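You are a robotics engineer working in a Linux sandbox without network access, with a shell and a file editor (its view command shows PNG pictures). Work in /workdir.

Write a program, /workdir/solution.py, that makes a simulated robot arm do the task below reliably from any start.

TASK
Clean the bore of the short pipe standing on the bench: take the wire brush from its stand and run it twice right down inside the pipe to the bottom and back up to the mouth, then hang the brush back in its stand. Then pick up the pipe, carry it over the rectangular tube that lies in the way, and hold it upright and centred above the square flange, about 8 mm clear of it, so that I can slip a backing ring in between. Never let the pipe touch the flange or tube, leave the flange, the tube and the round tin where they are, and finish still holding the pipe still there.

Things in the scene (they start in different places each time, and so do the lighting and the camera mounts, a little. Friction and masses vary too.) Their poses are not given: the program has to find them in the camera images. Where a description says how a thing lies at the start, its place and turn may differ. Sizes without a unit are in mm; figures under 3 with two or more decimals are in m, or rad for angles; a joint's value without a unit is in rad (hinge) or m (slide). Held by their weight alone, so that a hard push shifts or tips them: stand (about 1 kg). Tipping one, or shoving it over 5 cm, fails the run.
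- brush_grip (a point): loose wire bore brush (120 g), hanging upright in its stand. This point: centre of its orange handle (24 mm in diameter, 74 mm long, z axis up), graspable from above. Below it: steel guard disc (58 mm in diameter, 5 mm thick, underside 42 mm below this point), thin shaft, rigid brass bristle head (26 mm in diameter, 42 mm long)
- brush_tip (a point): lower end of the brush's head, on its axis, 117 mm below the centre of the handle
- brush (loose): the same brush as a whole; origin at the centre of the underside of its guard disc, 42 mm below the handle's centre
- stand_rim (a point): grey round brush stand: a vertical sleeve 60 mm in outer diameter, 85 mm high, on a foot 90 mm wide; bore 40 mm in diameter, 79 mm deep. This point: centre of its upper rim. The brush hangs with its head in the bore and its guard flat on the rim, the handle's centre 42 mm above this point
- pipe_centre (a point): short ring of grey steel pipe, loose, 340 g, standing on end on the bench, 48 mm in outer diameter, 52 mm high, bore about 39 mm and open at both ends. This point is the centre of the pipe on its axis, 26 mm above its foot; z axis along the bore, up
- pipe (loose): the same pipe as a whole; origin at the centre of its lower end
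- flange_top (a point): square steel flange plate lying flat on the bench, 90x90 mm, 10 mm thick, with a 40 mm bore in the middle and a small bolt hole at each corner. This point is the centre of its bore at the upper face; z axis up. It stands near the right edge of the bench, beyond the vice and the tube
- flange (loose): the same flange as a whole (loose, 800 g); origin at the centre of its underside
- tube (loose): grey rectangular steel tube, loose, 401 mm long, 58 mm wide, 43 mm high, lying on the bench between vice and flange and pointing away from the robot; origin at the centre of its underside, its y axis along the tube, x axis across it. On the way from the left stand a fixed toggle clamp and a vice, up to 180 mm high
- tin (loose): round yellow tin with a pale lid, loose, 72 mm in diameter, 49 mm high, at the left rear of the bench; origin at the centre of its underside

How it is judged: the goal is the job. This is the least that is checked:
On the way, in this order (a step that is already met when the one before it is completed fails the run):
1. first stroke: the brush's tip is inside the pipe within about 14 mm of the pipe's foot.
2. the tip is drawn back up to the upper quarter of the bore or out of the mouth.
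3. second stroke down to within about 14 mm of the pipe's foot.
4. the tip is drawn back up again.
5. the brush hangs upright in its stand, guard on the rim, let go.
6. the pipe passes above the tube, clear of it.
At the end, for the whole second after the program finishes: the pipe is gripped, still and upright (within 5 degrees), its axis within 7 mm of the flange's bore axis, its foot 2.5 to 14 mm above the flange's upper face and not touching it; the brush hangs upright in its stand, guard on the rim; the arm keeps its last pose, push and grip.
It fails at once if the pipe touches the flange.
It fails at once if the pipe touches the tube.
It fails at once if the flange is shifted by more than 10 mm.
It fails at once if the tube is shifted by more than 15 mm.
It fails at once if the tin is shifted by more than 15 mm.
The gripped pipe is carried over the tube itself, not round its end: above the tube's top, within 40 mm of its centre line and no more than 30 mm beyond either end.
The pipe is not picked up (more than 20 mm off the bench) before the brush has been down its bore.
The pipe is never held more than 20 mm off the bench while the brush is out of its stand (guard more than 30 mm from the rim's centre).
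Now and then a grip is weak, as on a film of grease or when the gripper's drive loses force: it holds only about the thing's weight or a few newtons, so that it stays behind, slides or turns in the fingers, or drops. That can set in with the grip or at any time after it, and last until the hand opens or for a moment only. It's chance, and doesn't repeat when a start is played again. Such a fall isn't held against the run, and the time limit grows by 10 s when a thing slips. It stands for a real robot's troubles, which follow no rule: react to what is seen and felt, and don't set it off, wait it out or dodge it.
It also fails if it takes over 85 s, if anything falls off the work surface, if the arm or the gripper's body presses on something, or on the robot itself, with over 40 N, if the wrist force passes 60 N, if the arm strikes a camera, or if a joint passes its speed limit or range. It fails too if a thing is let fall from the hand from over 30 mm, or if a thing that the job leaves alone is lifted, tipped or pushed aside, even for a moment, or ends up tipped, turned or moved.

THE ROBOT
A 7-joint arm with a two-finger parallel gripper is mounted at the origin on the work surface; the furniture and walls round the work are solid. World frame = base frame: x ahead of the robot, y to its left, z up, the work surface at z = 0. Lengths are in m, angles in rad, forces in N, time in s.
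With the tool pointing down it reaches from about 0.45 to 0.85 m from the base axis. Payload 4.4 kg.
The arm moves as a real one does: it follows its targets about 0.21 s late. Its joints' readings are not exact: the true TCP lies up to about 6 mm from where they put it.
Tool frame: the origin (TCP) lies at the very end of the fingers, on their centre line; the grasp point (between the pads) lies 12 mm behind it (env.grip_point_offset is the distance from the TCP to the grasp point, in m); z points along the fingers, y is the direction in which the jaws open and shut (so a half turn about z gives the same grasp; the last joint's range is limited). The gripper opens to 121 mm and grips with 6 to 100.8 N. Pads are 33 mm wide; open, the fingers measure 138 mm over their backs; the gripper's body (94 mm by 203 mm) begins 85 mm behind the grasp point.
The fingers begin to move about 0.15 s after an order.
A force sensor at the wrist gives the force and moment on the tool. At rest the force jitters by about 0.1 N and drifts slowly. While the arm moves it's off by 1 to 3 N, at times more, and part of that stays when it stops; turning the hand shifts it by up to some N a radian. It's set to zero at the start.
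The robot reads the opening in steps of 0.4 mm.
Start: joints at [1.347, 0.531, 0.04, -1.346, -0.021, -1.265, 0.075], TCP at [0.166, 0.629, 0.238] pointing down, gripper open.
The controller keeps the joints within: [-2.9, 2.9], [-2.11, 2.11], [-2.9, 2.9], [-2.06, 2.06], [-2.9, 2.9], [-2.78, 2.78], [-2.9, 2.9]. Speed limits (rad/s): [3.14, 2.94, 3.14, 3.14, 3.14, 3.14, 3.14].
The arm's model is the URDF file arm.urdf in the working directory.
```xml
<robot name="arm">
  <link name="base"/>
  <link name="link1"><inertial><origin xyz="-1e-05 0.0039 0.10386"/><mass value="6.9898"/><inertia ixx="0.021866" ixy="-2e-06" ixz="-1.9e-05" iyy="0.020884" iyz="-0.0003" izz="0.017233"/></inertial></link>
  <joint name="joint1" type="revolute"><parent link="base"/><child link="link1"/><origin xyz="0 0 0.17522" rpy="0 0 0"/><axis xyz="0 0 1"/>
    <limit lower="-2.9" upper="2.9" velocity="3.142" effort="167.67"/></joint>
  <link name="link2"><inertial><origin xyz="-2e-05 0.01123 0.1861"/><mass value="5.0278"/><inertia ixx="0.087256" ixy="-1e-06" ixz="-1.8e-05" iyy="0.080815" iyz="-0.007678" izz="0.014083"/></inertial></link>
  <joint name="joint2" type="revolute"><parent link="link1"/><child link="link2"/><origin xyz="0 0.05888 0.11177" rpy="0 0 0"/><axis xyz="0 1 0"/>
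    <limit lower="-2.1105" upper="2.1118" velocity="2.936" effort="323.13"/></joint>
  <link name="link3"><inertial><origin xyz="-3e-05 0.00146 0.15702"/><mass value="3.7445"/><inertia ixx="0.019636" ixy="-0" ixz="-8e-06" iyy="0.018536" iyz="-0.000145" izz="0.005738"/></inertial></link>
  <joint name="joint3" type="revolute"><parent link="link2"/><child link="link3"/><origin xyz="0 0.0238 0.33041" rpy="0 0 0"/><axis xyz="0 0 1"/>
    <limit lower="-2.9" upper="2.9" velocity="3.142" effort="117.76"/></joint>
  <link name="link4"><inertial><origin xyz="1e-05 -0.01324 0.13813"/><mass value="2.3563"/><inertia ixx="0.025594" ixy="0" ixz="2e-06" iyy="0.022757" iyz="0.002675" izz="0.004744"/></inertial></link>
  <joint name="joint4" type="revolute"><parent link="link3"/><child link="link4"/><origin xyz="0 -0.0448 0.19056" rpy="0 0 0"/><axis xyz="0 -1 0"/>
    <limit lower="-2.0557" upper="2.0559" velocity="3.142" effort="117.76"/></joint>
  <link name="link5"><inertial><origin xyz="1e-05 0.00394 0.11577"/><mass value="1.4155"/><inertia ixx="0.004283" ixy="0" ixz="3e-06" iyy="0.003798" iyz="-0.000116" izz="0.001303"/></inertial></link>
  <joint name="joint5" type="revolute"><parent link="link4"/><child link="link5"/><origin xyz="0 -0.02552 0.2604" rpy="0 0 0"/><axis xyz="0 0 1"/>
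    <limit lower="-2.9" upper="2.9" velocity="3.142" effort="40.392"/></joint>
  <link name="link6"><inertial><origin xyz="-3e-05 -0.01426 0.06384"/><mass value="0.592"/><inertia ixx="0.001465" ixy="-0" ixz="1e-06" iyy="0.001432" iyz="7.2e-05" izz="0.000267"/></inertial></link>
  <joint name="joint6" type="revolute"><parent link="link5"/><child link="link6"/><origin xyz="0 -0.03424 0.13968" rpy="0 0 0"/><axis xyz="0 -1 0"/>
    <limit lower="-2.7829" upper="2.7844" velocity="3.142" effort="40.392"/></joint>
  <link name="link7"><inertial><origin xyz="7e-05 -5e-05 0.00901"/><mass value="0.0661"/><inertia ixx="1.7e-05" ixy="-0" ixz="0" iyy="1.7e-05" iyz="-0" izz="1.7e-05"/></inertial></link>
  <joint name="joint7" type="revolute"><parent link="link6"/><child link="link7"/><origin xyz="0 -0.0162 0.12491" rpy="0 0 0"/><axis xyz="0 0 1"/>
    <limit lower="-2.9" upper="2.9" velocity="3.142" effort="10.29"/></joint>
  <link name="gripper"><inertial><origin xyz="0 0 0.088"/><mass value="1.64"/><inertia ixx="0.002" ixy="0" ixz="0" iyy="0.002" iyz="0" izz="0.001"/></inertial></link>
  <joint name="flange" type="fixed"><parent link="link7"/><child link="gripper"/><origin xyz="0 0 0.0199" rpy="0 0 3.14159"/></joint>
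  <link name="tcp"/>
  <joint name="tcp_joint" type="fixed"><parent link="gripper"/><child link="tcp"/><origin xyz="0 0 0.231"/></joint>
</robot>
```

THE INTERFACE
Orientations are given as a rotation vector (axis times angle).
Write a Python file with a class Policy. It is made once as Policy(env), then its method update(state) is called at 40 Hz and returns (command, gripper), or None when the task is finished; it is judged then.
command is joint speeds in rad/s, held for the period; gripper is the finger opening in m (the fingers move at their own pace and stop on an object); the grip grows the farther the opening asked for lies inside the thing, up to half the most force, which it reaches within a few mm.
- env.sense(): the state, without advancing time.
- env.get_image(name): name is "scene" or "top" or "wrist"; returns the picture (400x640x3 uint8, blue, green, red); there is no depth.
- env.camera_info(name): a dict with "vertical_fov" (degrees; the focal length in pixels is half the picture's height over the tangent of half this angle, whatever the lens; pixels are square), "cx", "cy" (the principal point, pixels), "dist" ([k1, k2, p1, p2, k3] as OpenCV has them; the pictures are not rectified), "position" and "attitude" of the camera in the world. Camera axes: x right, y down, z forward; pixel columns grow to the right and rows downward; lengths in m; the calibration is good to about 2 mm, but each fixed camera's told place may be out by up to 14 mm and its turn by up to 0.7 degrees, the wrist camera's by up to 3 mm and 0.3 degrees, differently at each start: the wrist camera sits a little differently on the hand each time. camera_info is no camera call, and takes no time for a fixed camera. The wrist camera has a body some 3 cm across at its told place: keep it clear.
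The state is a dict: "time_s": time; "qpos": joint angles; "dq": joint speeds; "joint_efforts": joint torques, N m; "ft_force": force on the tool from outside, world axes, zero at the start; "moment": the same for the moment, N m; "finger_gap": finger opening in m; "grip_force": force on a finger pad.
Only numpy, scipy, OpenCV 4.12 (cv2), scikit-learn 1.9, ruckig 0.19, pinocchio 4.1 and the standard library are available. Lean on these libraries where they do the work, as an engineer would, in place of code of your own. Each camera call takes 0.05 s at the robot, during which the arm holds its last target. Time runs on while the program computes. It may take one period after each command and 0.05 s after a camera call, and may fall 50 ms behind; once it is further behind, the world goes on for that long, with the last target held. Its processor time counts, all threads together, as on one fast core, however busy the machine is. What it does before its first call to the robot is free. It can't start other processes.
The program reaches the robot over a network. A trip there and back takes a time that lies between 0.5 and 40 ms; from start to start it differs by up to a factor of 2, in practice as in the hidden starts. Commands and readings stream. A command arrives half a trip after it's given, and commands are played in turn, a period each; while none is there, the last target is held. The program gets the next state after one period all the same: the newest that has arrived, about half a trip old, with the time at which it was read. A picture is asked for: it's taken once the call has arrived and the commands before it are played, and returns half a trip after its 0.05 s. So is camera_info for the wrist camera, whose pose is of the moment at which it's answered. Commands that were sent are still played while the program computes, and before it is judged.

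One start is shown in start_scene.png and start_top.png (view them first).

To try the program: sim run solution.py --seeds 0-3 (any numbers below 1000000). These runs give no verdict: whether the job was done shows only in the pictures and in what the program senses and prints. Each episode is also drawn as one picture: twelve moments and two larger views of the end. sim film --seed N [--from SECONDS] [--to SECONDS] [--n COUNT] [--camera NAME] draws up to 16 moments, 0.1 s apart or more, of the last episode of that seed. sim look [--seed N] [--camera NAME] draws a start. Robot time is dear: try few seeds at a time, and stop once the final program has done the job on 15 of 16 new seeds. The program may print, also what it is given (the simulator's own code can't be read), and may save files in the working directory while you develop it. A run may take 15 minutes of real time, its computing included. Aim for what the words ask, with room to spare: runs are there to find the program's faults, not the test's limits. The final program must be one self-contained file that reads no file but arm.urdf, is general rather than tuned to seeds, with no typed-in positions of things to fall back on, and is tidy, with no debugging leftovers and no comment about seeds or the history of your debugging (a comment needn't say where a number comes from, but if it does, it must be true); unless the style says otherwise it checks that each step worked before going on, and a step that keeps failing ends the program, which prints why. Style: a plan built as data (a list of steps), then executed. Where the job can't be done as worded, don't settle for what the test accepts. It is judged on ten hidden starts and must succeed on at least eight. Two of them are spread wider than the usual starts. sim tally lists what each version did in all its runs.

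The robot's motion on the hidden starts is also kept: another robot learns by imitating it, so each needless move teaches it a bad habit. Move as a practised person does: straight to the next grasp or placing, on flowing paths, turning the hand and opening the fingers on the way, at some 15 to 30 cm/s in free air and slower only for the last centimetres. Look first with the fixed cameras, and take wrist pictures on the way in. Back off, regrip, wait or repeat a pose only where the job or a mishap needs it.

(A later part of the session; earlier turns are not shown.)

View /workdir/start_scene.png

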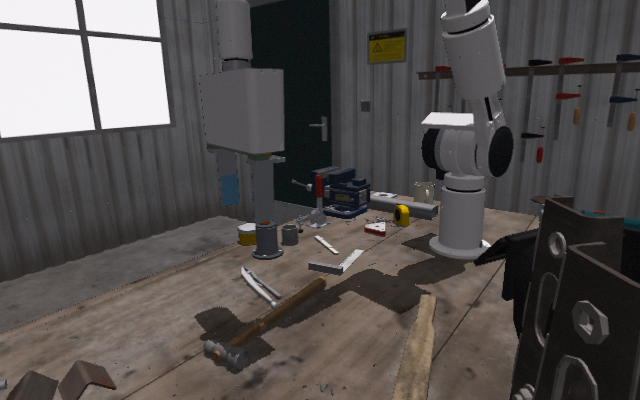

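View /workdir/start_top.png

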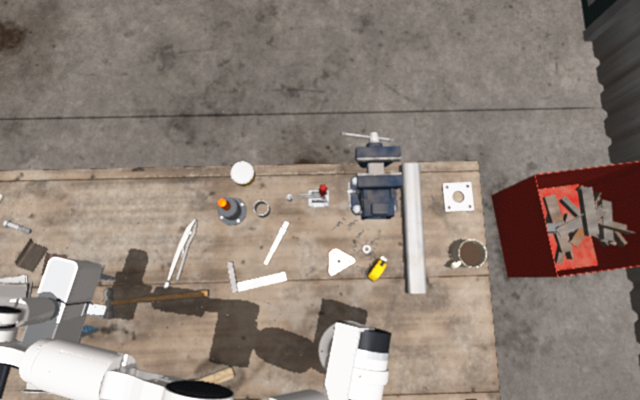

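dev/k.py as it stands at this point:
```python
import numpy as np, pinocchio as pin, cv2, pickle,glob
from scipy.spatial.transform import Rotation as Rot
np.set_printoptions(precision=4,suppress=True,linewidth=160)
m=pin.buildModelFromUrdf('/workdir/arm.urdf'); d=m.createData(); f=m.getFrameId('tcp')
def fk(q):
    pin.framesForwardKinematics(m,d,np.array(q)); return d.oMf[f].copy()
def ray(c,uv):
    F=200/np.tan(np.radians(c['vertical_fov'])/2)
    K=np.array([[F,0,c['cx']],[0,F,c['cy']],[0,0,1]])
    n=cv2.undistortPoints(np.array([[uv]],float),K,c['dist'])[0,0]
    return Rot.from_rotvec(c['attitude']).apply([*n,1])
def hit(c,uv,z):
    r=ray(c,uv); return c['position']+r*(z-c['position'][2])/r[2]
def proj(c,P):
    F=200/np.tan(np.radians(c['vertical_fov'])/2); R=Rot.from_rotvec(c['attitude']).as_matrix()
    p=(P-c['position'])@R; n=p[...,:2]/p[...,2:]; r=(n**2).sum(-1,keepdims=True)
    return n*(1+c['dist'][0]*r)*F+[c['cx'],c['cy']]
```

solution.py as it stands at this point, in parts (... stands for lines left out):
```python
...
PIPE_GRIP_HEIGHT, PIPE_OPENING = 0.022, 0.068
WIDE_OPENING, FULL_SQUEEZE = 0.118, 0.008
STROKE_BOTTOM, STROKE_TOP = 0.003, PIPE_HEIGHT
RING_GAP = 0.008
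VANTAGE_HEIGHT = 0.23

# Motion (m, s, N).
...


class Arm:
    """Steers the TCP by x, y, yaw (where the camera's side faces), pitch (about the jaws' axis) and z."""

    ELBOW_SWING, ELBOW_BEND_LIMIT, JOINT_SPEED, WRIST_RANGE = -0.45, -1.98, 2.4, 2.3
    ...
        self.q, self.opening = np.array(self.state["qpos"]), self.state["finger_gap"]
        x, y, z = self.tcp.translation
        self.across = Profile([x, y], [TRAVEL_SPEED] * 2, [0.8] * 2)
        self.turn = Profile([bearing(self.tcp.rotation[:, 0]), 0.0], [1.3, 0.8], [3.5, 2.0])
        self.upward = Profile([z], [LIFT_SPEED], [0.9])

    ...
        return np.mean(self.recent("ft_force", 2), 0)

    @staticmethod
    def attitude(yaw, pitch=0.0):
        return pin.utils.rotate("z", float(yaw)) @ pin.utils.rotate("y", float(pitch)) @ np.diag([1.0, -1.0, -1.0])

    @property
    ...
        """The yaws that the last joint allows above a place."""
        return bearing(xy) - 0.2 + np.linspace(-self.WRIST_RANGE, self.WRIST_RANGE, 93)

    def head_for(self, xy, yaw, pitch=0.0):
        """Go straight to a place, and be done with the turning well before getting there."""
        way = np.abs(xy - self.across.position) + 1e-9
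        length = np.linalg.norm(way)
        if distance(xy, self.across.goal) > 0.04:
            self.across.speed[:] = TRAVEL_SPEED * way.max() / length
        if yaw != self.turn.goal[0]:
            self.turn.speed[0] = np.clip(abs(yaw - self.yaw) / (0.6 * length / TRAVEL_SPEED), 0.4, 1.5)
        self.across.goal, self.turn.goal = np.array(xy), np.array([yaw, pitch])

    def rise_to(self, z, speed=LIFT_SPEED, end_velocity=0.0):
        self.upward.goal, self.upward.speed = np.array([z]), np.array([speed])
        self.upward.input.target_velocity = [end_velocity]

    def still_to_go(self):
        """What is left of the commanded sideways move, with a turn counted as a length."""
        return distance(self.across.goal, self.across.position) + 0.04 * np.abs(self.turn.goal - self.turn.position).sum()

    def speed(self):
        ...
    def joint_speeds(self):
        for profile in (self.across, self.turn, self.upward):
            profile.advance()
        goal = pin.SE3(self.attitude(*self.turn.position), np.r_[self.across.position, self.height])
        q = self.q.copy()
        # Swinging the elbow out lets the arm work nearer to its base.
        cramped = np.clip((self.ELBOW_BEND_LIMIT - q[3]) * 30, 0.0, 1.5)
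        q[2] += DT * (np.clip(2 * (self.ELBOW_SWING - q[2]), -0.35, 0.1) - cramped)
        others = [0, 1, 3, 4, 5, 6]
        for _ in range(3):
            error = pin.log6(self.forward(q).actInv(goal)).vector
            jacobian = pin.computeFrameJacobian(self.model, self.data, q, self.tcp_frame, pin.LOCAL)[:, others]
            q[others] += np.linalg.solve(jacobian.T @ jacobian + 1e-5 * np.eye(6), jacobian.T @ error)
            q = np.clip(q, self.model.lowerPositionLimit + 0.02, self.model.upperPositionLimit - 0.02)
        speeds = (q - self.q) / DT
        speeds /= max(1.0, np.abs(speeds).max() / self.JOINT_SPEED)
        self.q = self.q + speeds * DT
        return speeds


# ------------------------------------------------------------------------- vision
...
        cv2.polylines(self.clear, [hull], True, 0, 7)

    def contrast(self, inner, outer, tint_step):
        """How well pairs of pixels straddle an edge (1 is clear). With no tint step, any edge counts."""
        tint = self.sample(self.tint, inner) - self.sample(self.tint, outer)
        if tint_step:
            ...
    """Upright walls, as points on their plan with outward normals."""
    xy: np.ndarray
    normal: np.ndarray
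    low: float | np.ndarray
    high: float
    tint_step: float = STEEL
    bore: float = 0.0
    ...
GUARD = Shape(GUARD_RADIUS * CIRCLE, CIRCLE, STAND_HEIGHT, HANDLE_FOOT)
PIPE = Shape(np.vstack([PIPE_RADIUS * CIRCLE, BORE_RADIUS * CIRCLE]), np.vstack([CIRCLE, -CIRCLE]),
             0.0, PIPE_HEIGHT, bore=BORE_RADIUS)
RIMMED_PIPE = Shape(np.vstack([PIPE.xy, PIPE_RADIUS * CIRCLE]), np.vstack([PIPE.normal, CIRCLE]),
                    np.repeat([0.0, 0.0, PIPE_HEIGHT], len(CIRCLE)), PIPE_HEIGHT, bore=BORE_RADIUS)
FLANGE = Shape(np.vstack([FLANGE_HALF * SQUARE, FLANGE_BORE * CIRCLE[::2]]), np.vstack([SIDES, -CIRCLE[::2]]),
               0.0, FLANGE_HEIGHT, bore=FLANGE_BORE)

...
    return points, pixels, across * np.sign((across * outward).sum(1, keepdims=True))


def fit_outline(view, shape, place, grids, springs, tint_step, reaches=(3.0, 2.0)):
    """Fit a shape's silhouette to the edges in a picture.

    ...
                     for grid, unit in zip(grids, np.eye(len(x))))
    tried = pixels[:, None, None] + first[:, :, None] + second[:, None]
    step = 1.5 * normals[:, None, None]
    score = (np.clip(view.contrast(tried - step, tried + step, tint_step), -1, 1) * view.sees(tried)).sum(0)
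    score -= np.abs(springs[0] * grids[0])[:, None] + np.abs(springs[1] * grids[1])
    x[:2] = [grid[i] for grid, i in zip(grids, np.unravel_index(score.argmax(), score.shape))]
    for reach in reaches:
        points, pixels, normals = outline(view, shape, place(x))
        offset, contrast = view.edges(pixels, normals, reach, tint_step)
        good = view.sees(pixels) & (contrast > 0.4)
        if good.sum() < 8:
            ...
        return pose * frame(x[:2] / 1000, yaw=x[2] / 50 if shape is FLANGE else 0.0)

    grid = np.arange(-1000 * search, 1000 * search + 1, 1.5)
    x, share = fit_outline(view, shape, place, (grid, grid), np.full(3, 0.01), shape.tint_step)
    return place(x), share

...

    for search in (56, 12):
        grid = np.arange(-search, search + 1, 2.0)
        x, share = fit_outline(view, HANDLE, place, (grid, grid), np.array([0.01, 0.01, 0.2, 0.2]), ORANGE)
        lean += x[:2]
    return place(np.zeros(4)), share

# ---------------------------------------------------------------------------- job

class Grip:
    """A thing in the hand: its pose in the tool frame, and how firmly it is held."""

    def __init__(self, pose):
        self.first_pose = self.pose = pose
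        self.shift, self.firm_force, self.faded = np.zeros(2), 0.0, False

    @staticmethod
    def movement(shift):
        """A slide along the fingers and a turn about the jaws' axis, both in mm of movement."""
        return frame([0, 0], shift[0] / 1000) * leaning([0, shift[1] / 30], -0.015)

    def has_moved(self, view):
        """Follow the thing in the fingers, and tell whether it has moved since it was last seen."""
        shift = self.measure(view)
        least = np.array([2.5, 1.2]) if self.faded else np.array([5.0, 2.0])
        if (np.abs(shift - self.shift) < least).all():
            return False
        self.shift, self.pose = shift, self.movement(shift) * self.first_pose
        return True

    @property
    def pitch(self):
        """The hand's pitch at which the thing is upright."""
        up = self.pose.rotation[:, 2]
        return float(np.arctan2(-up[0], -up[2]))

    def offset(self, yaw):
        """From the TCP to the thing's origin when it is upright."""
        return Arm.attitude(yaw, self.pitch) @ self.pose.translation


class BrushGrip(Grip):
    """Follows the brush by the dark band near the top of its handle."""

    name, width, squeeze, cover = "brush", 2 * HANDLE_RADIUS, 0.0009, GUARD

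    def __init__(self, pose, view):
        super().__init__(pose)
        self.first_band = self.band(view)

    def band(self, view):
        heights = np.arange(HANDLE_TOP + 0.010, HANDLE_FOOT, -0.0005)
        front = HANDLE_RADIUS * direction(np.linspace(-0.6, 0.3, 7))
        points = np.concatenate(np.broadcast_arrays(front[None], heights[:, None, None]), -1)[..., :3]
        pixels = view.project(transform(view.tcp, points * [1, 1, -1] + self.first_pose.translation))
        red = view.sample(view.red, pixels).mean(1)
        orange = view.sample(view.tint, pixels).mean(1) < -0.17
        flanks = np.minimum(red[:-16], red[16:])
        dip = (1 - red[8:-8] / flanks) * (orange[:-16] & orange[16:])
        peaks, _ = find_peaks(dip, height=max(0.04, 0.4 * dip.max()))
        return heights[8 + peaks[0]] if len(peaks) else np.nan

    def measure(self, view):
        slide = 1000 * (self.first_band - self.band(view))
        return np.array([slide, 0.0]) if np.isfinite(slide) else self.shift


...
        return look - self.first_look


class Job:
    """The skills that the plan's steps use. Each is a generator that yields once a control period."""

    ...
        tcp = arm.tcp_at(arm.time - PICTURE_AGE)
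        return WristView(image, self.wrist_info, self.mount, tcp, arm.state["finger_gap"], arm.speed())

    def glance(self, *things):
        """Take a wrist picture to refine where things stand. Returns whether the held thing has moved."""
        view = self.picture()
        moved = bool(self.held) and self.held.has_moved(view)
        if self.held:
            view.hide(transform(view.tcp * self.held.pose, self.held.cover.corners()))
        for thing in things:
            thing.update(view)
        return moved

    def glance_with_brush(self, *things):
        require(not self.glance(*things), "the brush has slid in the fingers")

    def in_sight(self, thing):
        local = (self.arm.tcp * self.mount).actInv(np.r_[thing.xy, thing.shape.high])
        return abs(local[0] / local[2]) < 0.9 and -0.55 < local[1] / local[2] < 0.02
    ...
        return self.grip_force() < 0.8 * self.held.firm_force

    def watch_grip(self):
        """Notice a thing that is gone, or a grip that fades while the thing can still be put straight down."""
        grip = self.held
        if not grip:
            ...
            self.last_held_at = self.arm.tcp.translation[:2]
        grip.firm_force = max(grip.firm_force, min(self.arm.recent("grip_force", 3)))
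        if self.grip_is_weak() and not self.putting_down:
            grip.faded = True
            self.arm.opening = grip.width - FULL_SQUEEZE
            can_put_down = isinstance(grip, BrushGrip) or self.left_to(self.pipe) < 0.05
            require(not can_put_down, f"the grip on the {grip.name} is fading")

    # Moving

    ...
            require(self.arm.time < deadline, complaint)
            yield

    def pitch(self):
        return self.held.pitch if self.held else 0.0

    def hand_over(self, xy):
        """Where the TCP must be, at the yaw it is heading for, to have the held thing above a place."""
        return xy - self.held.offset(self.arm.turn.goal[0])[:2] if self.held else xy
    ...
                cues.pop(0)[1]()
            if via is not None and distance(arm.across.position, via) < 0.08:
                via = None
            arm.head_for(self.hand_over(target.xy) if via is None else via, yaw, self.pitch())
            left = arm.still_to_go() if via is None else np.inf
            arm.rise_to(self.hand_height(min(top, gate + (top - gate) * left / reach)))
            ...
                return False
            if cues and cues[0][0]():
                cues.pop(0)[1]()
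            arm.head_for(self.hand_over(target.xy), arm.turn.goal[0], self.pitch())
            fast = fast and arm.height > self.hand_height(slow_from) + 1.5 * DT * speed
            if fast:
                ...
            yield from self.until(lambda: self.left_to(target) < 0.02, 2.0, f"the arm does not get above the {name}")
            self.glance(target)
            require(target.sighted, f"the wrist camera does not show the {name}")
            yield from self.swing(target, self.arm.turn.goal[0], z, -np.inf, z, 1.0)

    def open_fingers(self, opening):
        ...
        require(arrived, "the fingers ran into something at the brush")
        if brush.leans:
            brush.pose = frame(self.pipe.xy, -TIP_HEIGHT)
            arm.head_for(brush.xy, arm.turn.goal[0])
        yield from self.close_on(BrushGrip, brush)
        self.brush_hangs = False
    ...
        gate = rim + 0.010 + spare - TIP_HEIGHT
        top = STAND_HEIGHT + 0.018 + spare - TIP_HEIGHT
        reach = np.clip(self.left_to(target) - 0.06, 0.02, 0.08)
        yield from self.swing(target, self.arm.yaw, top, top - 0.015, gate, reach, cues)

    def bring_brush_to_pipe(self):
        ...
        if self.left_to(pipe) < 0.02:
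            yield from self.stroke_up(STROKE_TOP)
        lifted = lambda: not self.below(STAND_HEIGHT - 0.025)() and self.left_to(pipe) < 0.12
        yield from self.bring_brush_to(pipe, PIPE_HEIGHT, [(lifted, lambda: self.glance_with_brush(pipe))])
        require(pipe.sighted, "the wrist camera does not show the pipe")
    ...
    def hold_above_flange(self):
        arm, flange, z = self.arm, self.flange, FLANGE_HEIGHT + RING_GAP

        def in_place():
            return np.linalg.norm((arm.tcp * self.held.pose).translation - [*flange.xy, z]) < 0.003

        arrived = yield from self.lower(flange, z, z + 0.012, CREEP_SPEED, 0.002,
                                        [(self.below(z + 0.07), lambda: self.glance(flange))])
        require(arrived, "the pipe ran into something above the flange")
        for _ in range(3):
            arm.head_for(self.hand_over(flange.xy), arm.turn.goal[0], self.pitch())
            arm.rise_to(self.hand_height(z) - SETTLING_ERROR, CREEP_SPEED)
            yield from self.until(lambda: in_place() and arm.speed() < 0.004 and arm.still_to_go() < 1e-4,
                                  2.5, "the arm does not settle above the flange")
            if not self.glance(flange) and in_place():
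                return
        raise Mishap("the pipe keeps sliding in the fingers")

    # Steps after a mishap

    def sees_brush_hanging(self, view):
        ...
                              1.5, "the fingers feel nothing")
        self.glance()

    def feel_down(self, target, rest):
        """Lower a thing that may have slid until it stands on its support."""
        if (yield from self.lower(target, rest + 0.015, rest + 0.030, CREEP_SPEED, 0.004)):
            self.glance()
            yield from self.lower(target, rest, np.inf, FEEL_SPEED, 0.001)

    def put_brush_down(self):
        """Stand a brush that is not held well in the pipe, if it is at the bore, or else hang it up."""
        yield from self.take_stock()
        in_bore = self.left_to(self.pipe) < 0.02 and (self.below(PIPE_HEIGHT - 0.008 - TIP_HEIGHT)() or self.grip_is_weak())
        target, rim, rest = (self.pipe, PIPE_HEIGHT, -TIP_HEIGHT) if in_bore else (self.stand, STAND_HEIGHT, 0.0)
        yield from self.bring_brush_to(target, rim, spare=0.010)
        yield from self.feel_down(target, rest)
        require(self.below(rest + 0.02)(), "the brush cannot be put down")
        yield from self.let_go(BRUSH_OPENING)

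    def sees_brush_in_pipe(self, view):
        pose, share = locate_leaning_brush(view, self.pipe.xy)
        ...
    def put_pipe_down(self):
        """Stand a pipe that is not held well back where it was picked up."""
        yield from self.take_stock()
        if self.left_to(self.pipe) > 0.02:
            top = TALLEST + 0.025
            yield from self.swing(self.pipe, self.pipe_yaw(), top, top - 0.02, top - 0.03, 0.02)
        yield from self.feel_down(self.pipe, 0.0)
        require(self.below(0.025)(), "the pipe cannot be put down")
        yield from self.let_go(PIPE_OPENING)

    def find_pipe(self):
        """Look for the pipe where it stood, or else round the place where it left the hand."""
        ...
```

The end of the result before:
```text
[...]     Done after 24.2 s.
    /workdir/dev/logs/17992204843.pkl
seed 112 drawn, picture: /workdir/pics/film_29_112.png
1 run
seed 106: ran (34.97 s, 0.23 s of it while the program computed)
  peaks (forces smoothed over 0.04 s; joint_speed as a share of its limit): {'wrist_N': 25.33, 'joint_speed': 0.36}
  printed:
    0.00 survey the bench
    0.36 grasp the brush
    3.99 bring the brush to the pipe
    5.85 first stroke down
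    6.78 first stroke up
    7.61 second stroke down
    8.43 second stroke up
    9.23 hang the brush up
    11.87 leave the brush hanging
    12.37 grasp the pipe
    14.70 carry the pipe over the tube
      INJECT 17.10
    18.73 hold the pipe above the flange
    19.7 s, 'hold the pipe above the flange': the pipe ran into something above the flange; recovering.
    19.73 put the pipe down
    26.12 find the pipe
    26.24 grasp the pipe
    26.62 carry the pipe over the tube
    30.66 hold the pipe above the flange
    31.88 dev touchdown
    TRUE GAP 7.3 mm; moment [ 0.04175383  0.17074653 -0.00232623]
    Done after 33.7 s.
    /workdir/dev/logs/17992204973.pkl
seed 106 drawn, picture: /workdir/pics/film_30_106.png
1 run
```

```bash
cd /workdir/dev; cat > t10.py <<'E'
import sys; sys.path.insert(0,'/workdir')
from k import *
import solution as S
o=[]
for fn in sys.argv[1:]:
    L=pickle.load(open(f'logs/{fn}.pkl','rb')); P=L['pics']; g=None
    print([ (round(s['time_s'],2),round(s['grip_force'],1),s['moment'].round(2)[:2]) for s in L['log'] if 'carry' in s['step'] and s['grip_force']<45][:8])
    for i,p in enumerate(P):
        tcp=pin.SE3(p['tcp']); v=S.WristView(p['im'],L['infos']['wrist'],tcp.inverse()*pin.SE3(p['pose']),tcp,p['gap'],0)
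        if not p['held'] and i+1<len(P) and P[i+1]['held'] and P[i+1]['held'][0]=='pipe': g=S.PipeGrip(pin.SE3(P[i+1]['held'][1]),v); print('first',g.first_look,g.first_share)
        elif not (p['held'] and p['held'][0]=='pipe'): continue
        a=g.fit(v,g.first_look); b=g.fit(v,g.first_look,np.arange(0, 30, 0.7), np.arange(-8, 8.1, 0.4))
        print(round(p['t'],1),a[0]-g.first_look,round(a[1]/g.first_share,2),b[0]-g.first_look,round(b[1]/g.first_share,2), 'used',p['held'] and p['held'][1][:3,3])
        im=cv2.resize(np.clip(p['im'][175:260,285:380]*1.5,0,255).astype(np.uint8),None,fx=4,fy=4,interpolation=cv2.INTER_CUBIC)
        for x,col in ((a[0],(0,0,255)),(b[0],(0,255,0))):
            pts,px,n=S.outline(v,S.RIMMED_PIPE,tcp*g.movement(x)*g.first_pose)
            for q in px[v.sees(px)]: cv2.circle(im,tuple(((q-[285,175]+.5)*4).astype(int)),1,col,-1)
        o.append(im)
while len(o)%5:o.append(o[0]*0)
cv2.imwrite('/tmp/a.png',np.vstack([np.hstack(o[i:i+5]) for i in range(0,len(o),5)]))
E
python3 t10.py 17992204843 17992204973
```

View /tmp/a.png

```text
[(18.81, 13.7, array([-0.63,  0.58])), (20.99, 13.3, array([-0.02,  0.03])), (21.02, 3.9, array([-0.03,  0.04])), (21.04, 1.4, array([-0.03,  0.03])), (21.07, 0.4, array([-0.01,  0.05])), (21.09, 0.3, array([-0.02,  0.01])), (21.12, 9.4, array([-0.16, -0.24]))]
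first [ 0.2254 -0.7919] 0.4365079365079365
18.9 [-0.0324  0.0135] 0.98 [-0.0242 -0.1004] 0.96 used None
21.6 [1.0495 1.5927] 0.65 [15.7158  0.6109] 1.03 used [0.0001 0.     0.022 ]
22.6 [5.7536 1.9555] 0.96 [12.613   0.3173] 0.93 used [0.002 0.    0.023]
23.4 [1.3022 1.9681] 0.56 [20.9503  2.804 ] 1.03 used [0.0029 0.     0.0279]
[(17.27, 8.2, array([-0.03,  0.04])), (17.3, 2.0, array([-0.03,  0.01])), (17.32, 0.6, array([-0.02,  0.02])), (17.35, 0.6, array([-0.02,  0.01])), (17.38, 44.6, array([-0.03,  0.18]))]
first [5.0679 1.4111] 0.24193548387096775
14.8 [ 1.6305 -0.8498] 0.9 [ 5.3314 -1.6381] 1.32 used None
18.1 [-2.9738 -0.1008] 1.57 [ 7.1637 -2.5114] 1.39 used [-0.0006 -0.      0.0223]
19.1 [-4.0435 -0.2953] 1.6 [ 7.8381 -2.6362] 1.32 used [-0.0007  0.      0.0193]
19.8 [ 6.2703 -0.0898] 1.43 [12.1216 -1.894 ] 1.97 used [-0.001   0.      0.0168]
25.5 [-3.732  -0.3311] 1.37 [ 7.8077 -2.8404] 1.49 used [-0.001   0.      0.0168]
first [ 1.1583 -0.4567] 0.40625
26.7 [0.1651 0.0476] 1.0 [ 0.0516 -0.0282] 1.0 used None
30.1 [-1.4883 -0.118 ] 1.08 [-1.5617 -0.1458] 1.1 used [0.0008 0.     0.0307]
31.1 [-0.8267 -0.1115] 1.04 [-0.8701 -0.1438] 1.04 used [0.0008 0.     0.0307]
31.9 [-0.6737 -0.2512] 1.1 [-0.8295 -0.398 ] 1.11 used [0.0008 0.     0.0307]
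```

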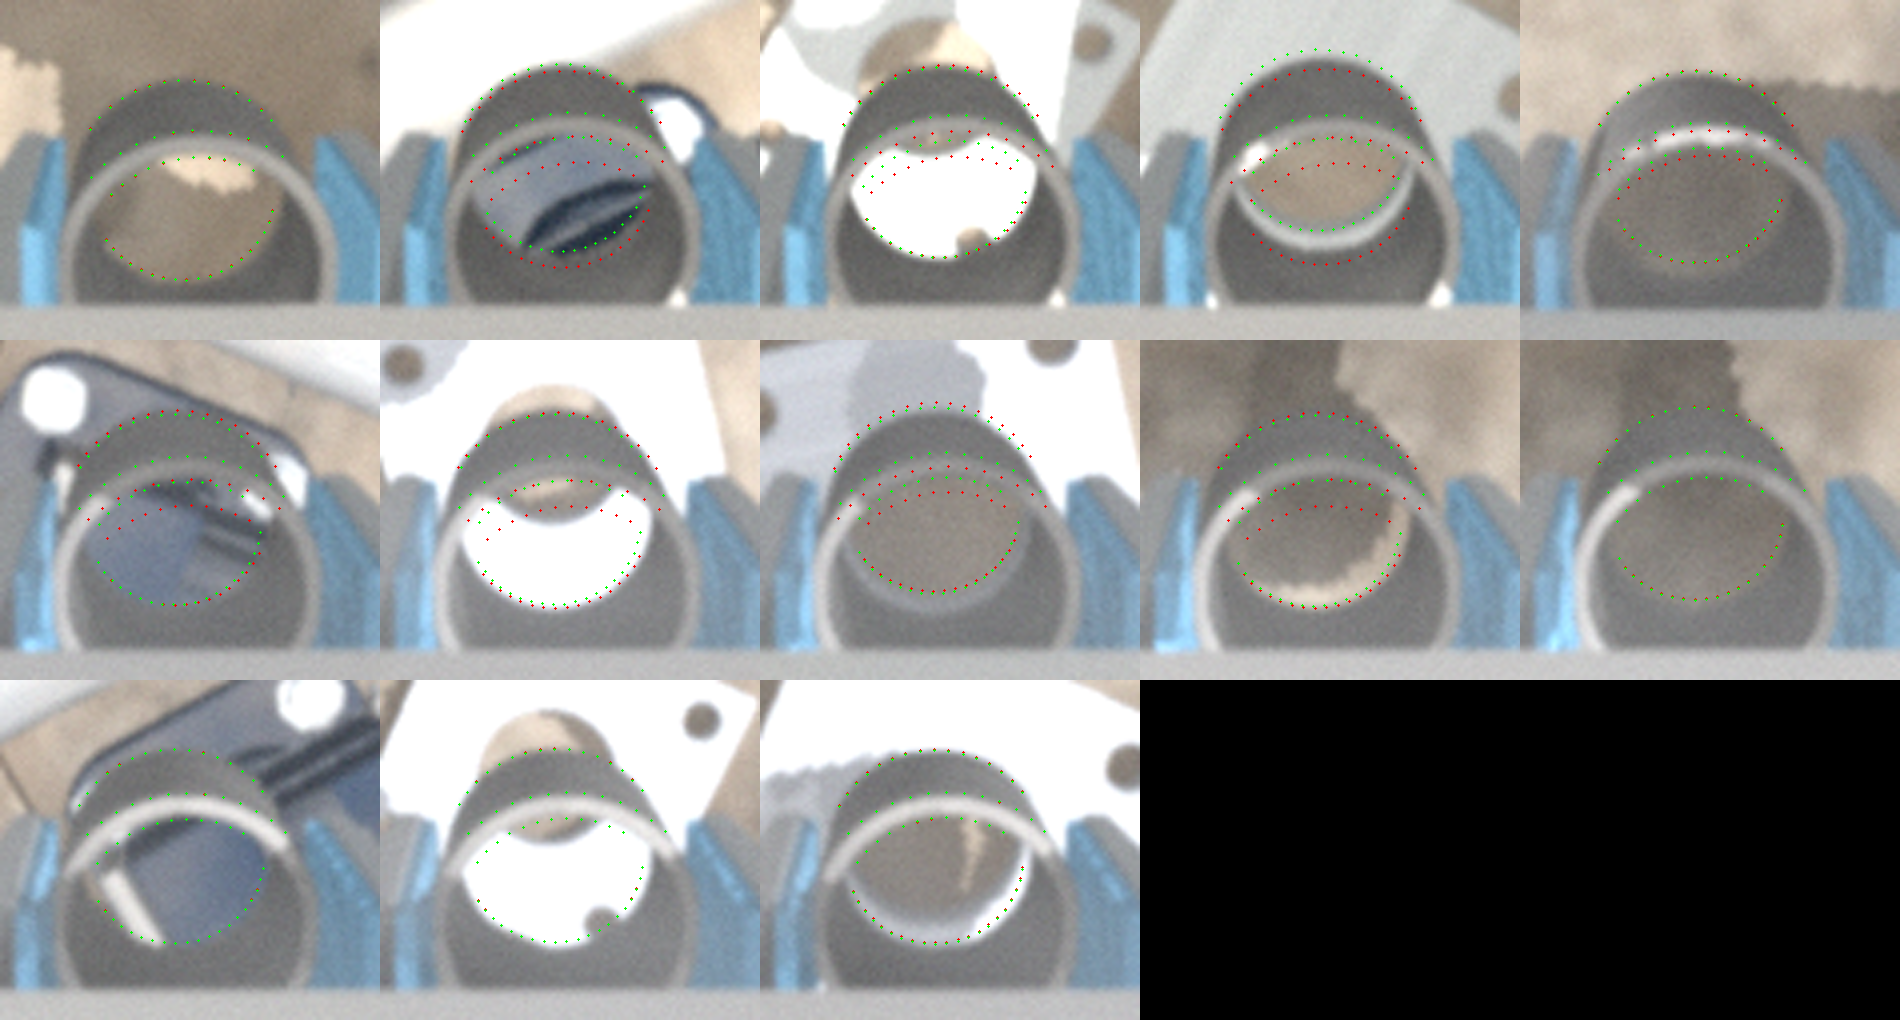

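```bash
cd /workdir; python3 - <<'E'
s=open('solution.py').read()
def between(a,b,new):
    global s
    i=s.index(a); j=s.index(b,i) if b else len(s); s=s[:i]+new+s[j:]
def rep(a,b):
    global s
    assert s.count(a)==1,(a,s.count(a)); s=s.replace(a,b)
between("class Grip:","class Job:",'''class Grip:
    """A thing in the hand: its pose in the tool frame, and how firmly it is held.

    A mark on the thing's side that faces the wrist camera tells how far it has slid along the fingers."""

    def __init__(self, pose, view):
        self.first_pose = self.pose = pose
        self.first_mark, self.slide, self.firm_force = self.mark(view), 0.0, 0.0

    def along_side(self, view, layer, heights):
        """A layer of the picture down the thing's near side, at heights as they were when it was grasped."""
        arc = self.width / 2 * direction(np.linspace(-0.6, 0.3, 15))
        points = np.concatenate(np.broadcast_arrays(arc[None], -heights[:, None, None]), -1)[..., :3]
        return view.sample(layer, view.project(transform(view.tcp, points + self.first_pose.translation)))

    def has_slid(self, view):
        slide = self.first_mark - self.mark(view)
        if np.isfinite(slide):
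            self.slide = max(slide, 0.0) if slide > SLIDE_LIMIT else 0.0
            self.pose = frame([0, 0], self.slide) * self.first_pose
        return abs(slide) > SLIDE_LIMIT

    def offset(self, yaw):
        """From the TCP to the thing's origin."""
        return Arm.attitude(yaw) @ self.pose.translation


class BrushGrip(Grip):
    """A light grip, which gives way if the rigid brush is pushed against something."""

    name, width, squeeze, cover, slide_doubt = "brush", 2 * HANDLE_RADIUS, 0.0009, GUARD, 0.012

    def mark(self, view):
        """The height of the dark band near the top of the handle."""
        heights = np.arange(HANDLE_TOP + 0.010, HANDLE_FOOT, -0.0005)
        red = self.along_side(view, view.red, heights).mean(1)
        orange = self.along_side(view, view.tint, heights).mean(1) < -0.17
        dip = (1 - red[8:-8] / np.minimum(red[:-16], red[16:])) * (orange[:-16] & orange[16:])
        peaks, _ = find_peaks(dip, height=max(0.04, 0.4 * dip.max()))
        return heights[8 + peaks[0]] if len(peaks) else np.nan


class PipeGrip(Grip):
    name, width, squeeze, cover, slide_doubt = "pipe", 2 * PIPE_RADIUS, FULL_SQUEEZE, PIPE, 0.030

    def mark(self, view):
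        """The height at which the dark wall meets the paler rim."""
        heights = np.arange(PIPE_HEIGHT - 0.034, PIPE_HEIGHT + 0.012, 0.0005)
        light = self.along_side(view, view.light, heights)
        rise = np.minimum(light[12:] - light[:-12], 0.6)
        rise = np.sort(rise, 1)[:, 3:-3].mean(1)
        peaks, _ = find_peaks(rise, height=0.03, prominence=0.03)
        return heights[6 + peaks[0]] if len(peaks) else np.nan


''')
rep("max(slide, 0.0) if slide > SLIDE_LIMIT else 0.0","slide if slide > SLIDE_LIMIT else 0.0")
rep("RING_GAP = 0.008\n","RING_GAP, SLIDE_LIMIT = 0.008, 0.0035\n")
between("RIMMED_PIPE =","FLANGE = Shape","")
rep("    low: float | np.ndarray\n","    low: float\n")
between('''        """How well pairs of pixels''',"    def edges",'''        """How well pairs of pixels straddle an edge (1 is clear)."""
        return (self.sample(self.tint, inner) - self.sample(self.tint, outer)) / tint_step

''')
rep("springs, tint_step, reaches=(3.0, 2.0)):","springs):")
rep("for reach in reaches:","for reach in (3.0, 2.0):")
rep("tried + step, tint_step)","tried + step, shape.tint_step)")
rep("view.edges(pixels, normals, reach, tint_step)","view.edges(pixels, normals, reach, shape.tint_step)")
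rep("np.full(3, 0.01), shape.tint_step)","np.full(3, 0.01))")
rep("np.array([0.01, 0.01, 0.2, 0.2]), ORANGE)","np.array([0.01, 0.01, 0.2, 0.2]))")
# no pitch
rep("by x, y, yaw (where the camera's side faces), pitch (about the jaws' axis) and z.","by x, y, z and yaw (where the camera's side faces), with the tool pointing down.")
rep("Profile([bearing(self.tcp.rotation[:, 0]), 0.0], [1.3, 0.8], [3.5, 2.0])","Profile([bearing(self.tcp.rotation[:, 0])], [1.3], [3.5])")
rep('''attitude(yaw, pitch=0.0):
        return pin.utils.rotate("z", float(yaw)) @ pin.utils.rotate("y", float(pitch)) @''','''attitude(yaw):
        return pin.utils.rotate("z", float(yaw)) @''')
rep('''    def head_for(self, xy, yaw, pitch=0.0):''','''    def head_for(self, xy, yaw=None):''')
between("        if yaw != self.turn.goal[0]:","    def rise_to",'''        if yaw not in (None, self.turn.goal[0]):
            self.turn.speed[0] = np.clip(abs(yaw - self.yaw) / (0.6 * length / TRAVEL_SPEED), 0.4, 1.5)
            self.turn.goal = np.array([yaw])
        self.across.goal = np.array(xy)

''')
rep("0.04 * np.abs(self.turn.goal - self.turn.position).sum()","0.04 * abs(self.turn.goal[0] - self.yaw)")
rep("self.attitude(*self.turn.position)","self.attitude(self.yaw)")
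between("    def pitch(self)","    def hand_over","")
rep("via, yaw, self.pitch())","via, yaw)")
s=s.replace(", arm.turn.goal[0], self.pitch())",")").replace("arm.head_for(brush.xy, arm.turn.goal[0])","arm.head_for(brush.xy)")
rep("self.swing(target, self.arm.turn.goal[0], z,","self.swing(target, None, z,")
rep("self.swing(target, self.arm.yaw, top,","self.swing(target, None, top,")
between("    def glance(self","    def in_sight",'''    def glance(self, *things):
        """Take a wrist picture to refine where things stand, and to see that a held thing has not slid."""
        view, grip = self.picture(), self.held
        if grip:
            require(not grip.has_slid(view) or self.putting_down, f"the {grip.name} has slid in the fingers")
            view.hide(transform(view.tcp * grip.pose, grip.cover.corners()))
        for thing in things:
            thing.update(view)

''')
s=s.replace("glance_with_brush","glance")
rep('"""Notice a thing that is gone, or a grip that fades while the thing can still be put straight down."""','"""Feel for a thing that is gone and for a grip that fades."""')
between("            grip.faded = True","    # Moving",'''            self.arm.opening = grip.width - FULL_SQUEEZE
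            raise Mishap(f"the grip on the {grip.name} is fading")

''')
between("        for _ in range(3):\n            arm.head_for(self.hand_over(flange","    # Steps after",'''        for _ in range(3):
            arm.head_for(self.hand_over(flange.xy))
            yield from self.until(lambda: arm.speed() < 0.004 and arm.still_to_go() < 1e-4,
                                  2.5, "the arm does not come to rest")
            self.glance(flange)
            if np.linalg.norm((arm.tcp * self.held.pose).translation - [*flange.xy, z]) < 0.003:
                return
        raise Mishap("the pipe does not come to rest centred above the flange")

''')
between("\n        def in_place():","        arrived = yield from self.lower(flange","")
between("    def feel_down","    def put_brush_down",'''    def feel_down(self, target, rest):
        """Lower a thing that may have slid until it meets its support, then let it go."""
        grip = self.held
        near = rest + grip.slide_doubt
        if (yield from self.lower(target, near, near + 0.015, CREEP_SPEED, 0.004)):
            self.glance()
            yield from self.lower(target, rest - grip.slide, np.inf, FEEL_SPEED, 0.001)
        require(self.below(near + 0.005)(), f"the {grip.name} cannot be put down")
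        yield from self.let_go(grip.opening)

''')
rep('''        require(self.below(rest + 0.02)(), "the brush cannot be put down")
        yield from self.let_go(BRUSH_OPENING)
''','')
rep('''        require(self.below(0.025)(), "the pipe cannot be put down")
        yield from self.let_go(PIPE_OPENING)
''','')
rep('''    name, width, squeeze, cover, slide_doubt = "brush", 2 * HANDLE_RADIUS, 0.0009, GUARD, 0.012''','''    name, width, cover = "brush", 2 * HANDLE_RADIUS, GUARD
    opening, squeeze, slide_doubt = BRUSH_OPENING, 0.0009, 0.012''')
rep('''    name, width, squeeze, cover, slide_doubt = "pipe", 2 * PIPE_RADIUS, FULL_SQUEEZE, PIPE, 0.030''','''    name, width, cover = "pipe", 2 * PIPE_RADIUS, PIPE
    opening, squeeze, slide_doubt = PIPE_OPENING, FULL_SQUEEZE, 0.028''')
rep('''        if self.left_to(self.pipe) > 0.02:
            top = TALLEST + 0.025
            yield from self.swing(self.pipe, self.pipe_yaw(), top, top - 0.02, top - 0.03, 0.02)''','''        if self.left_to(self.pipe) > 0.008:
            top = TALLEST + 0.035
            yield from self.swing(self.pipe, self.pipe_yaw(), top, top - 0.02, top - 0.03, 0.02)''')
open('solution.py','w').write(s)
E
cd dev; cat > t8.py <<'E'
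import sys,time; sys.path.insert(0,'/workdir')
from k import *
import solution as S
for fn in sorted(glob.glob('logs/*'))[int(sys.argv[1]):]:
    L=pickle.load(open(fn,'rb')); g=None; P=L['pics']; out=''
    for i,p in enumerate(P):
        tcp=pin.SE3(p['tcp']); v=S.WristView(p['im'],L['infos']['wrist'],tcp.inverse()*pin.SE3(p['pose']),tcp,p['gap'],0)
        if not p['held']:
            g=None
            if i+1<len(P) and P[i+1]['held']:
                n,T=P[i+1]['held']; T=T.copy(); T[:3,:3]=np.diag([1,-1,-1]); T[2,3]=tcp.translation[2] if n=='pipe' else T[2,3]
                g=(S.PipeGrip if n=='pipe' else S.BrushGrip)(pin.SE3(T),v); out+=f' | {n} {g.first_mark*1e3:.1f}:'
            continue
        if g is None: g=(S.PipeGrip if p['held'][0]=='pipe' else S.BrushGrip)(pin.SE3(p['held'][1]),v); out+=f' | {g.name} {g.first_mark*1e3:.1f}:'
        out+=f" {(g.first_mark-g.mark(v))*1e3:.1f}"
    print(fn[-8:-4],out)
E
python3 t8.py 0
```

```text
3831  | brush nan: nan | pipe nan: nan nan nan nan nan nan
4994  | brush nan: nan | pipe nan: nan nan nan nan nan nan
5023  | brush nan: nan | pipe nan: nan nan nan nan nan nan
5053  | brush nan: nan | pipe nan: nan nan nan nan nan nan
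5315  | brush nan: nan | pipe nan: nan
5641  | brush nan: nan | pipe nan: nan nan nan nan nan nan
5671  | brush nan: nan | pipe nan: nan nan nan nan nan nan
2307  | brush 153.5: 0.0 0.0 0.0 0.0
2651  | brush 152.0: 0.0 0.0 0.0 0.0 | pipe 50.0: 3.0 2.5 2.5
2716  | brush 155.5: 0.0 0.0 47.0 | brush 155.5: 0.0 0.0 | pipe 49.5: 1.0 | pipe 50.0: 0.0 -0.5 0.0
2729  | brush 156.0: 0.0
4854  | brush 148.5: 0.5 0.0 0.5 0.5 | pipe 48.5: -1.5 -2.0 -1.5 0.5 0.5
4858  | brush 152.5: 0.0 0.0 0.0 0.0 | pipe 49.0: -1.5 -1.5 -1.5
4871  | brush 154.5: 0.0 0.0 0.0 0.0 | pipe 50.0: 2.0 1.5 2.0
5026  | brush 151.0: 0.0 0.0 0.0 0.0 | pipe 49.0: -1.0 -0.5 -1.0
5396 
5529  | brush 152.0: 0.0 0.0 0.0 0.0 | pipe 50.5: 0.0 0.0 0.0
5722  | brush 149.0: -0.5 -0.5 0.0 -0.5 | pipe 47.5: 1.0 0.0 0.0
6086  | brush 159.5: 0.0 0.0 0.0 0.0 | pipe 51.5: -0.5 -1.0 -1.0
6241  | brush 156.5: 0.0 0.0 0.0 0.0 | pipe 51.5: 0.0 0.0 0.0 0.0
6385  | brush 155.0: 0.5 0.5 0.0 0.0 | pipe 49.0: -1.0 -1.5 -1.5
7101  | brush 152.0: 0.0 -0.5 -0.5 -0.5 | pipe 52.0: 0.5 0.0 0.5 0.0 0.0 0.0 -0.5 | pipe 52.0: 2.0 2.0 2.0
7118  | brush 152.5: 0.0 -0.5 -0.5 0.0 | pipe 50.5: 0.0 0.5 0.5 1.0 0.0 0.0 0.5 | pipe 52.5: 0.0 0.5 | pipe 52.5: 1.0 1.0 1.0 0.5 1.0 0.5 -1.0 | pipe 52.0: 1.0 0.5 0.5
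2820  | brush 157.0: 0.0 0.0 0.0
3282  | brush 152.5: 25.5 25.0 | brush 156.0: 0.5 0.0 0.0 0.0
3378  | brush 153.0: 0.5 | brush 169.5: 0.0 0.0 0.0 | pipe 51.0: 0.0 0.0 -1.0
4843  | brush 157.0: 0.0 0.0 0.0 | brush 159.5: 0.0 | pipe 52.0: 14.0 14.0 12.0
4973  | brush 155.5: 0.5 0.0 0.0 0.0 | pipe 43.0: 5.0 4.5 6.5 6.0 | pipe 49.0: 0.0 0.0 0.0
```

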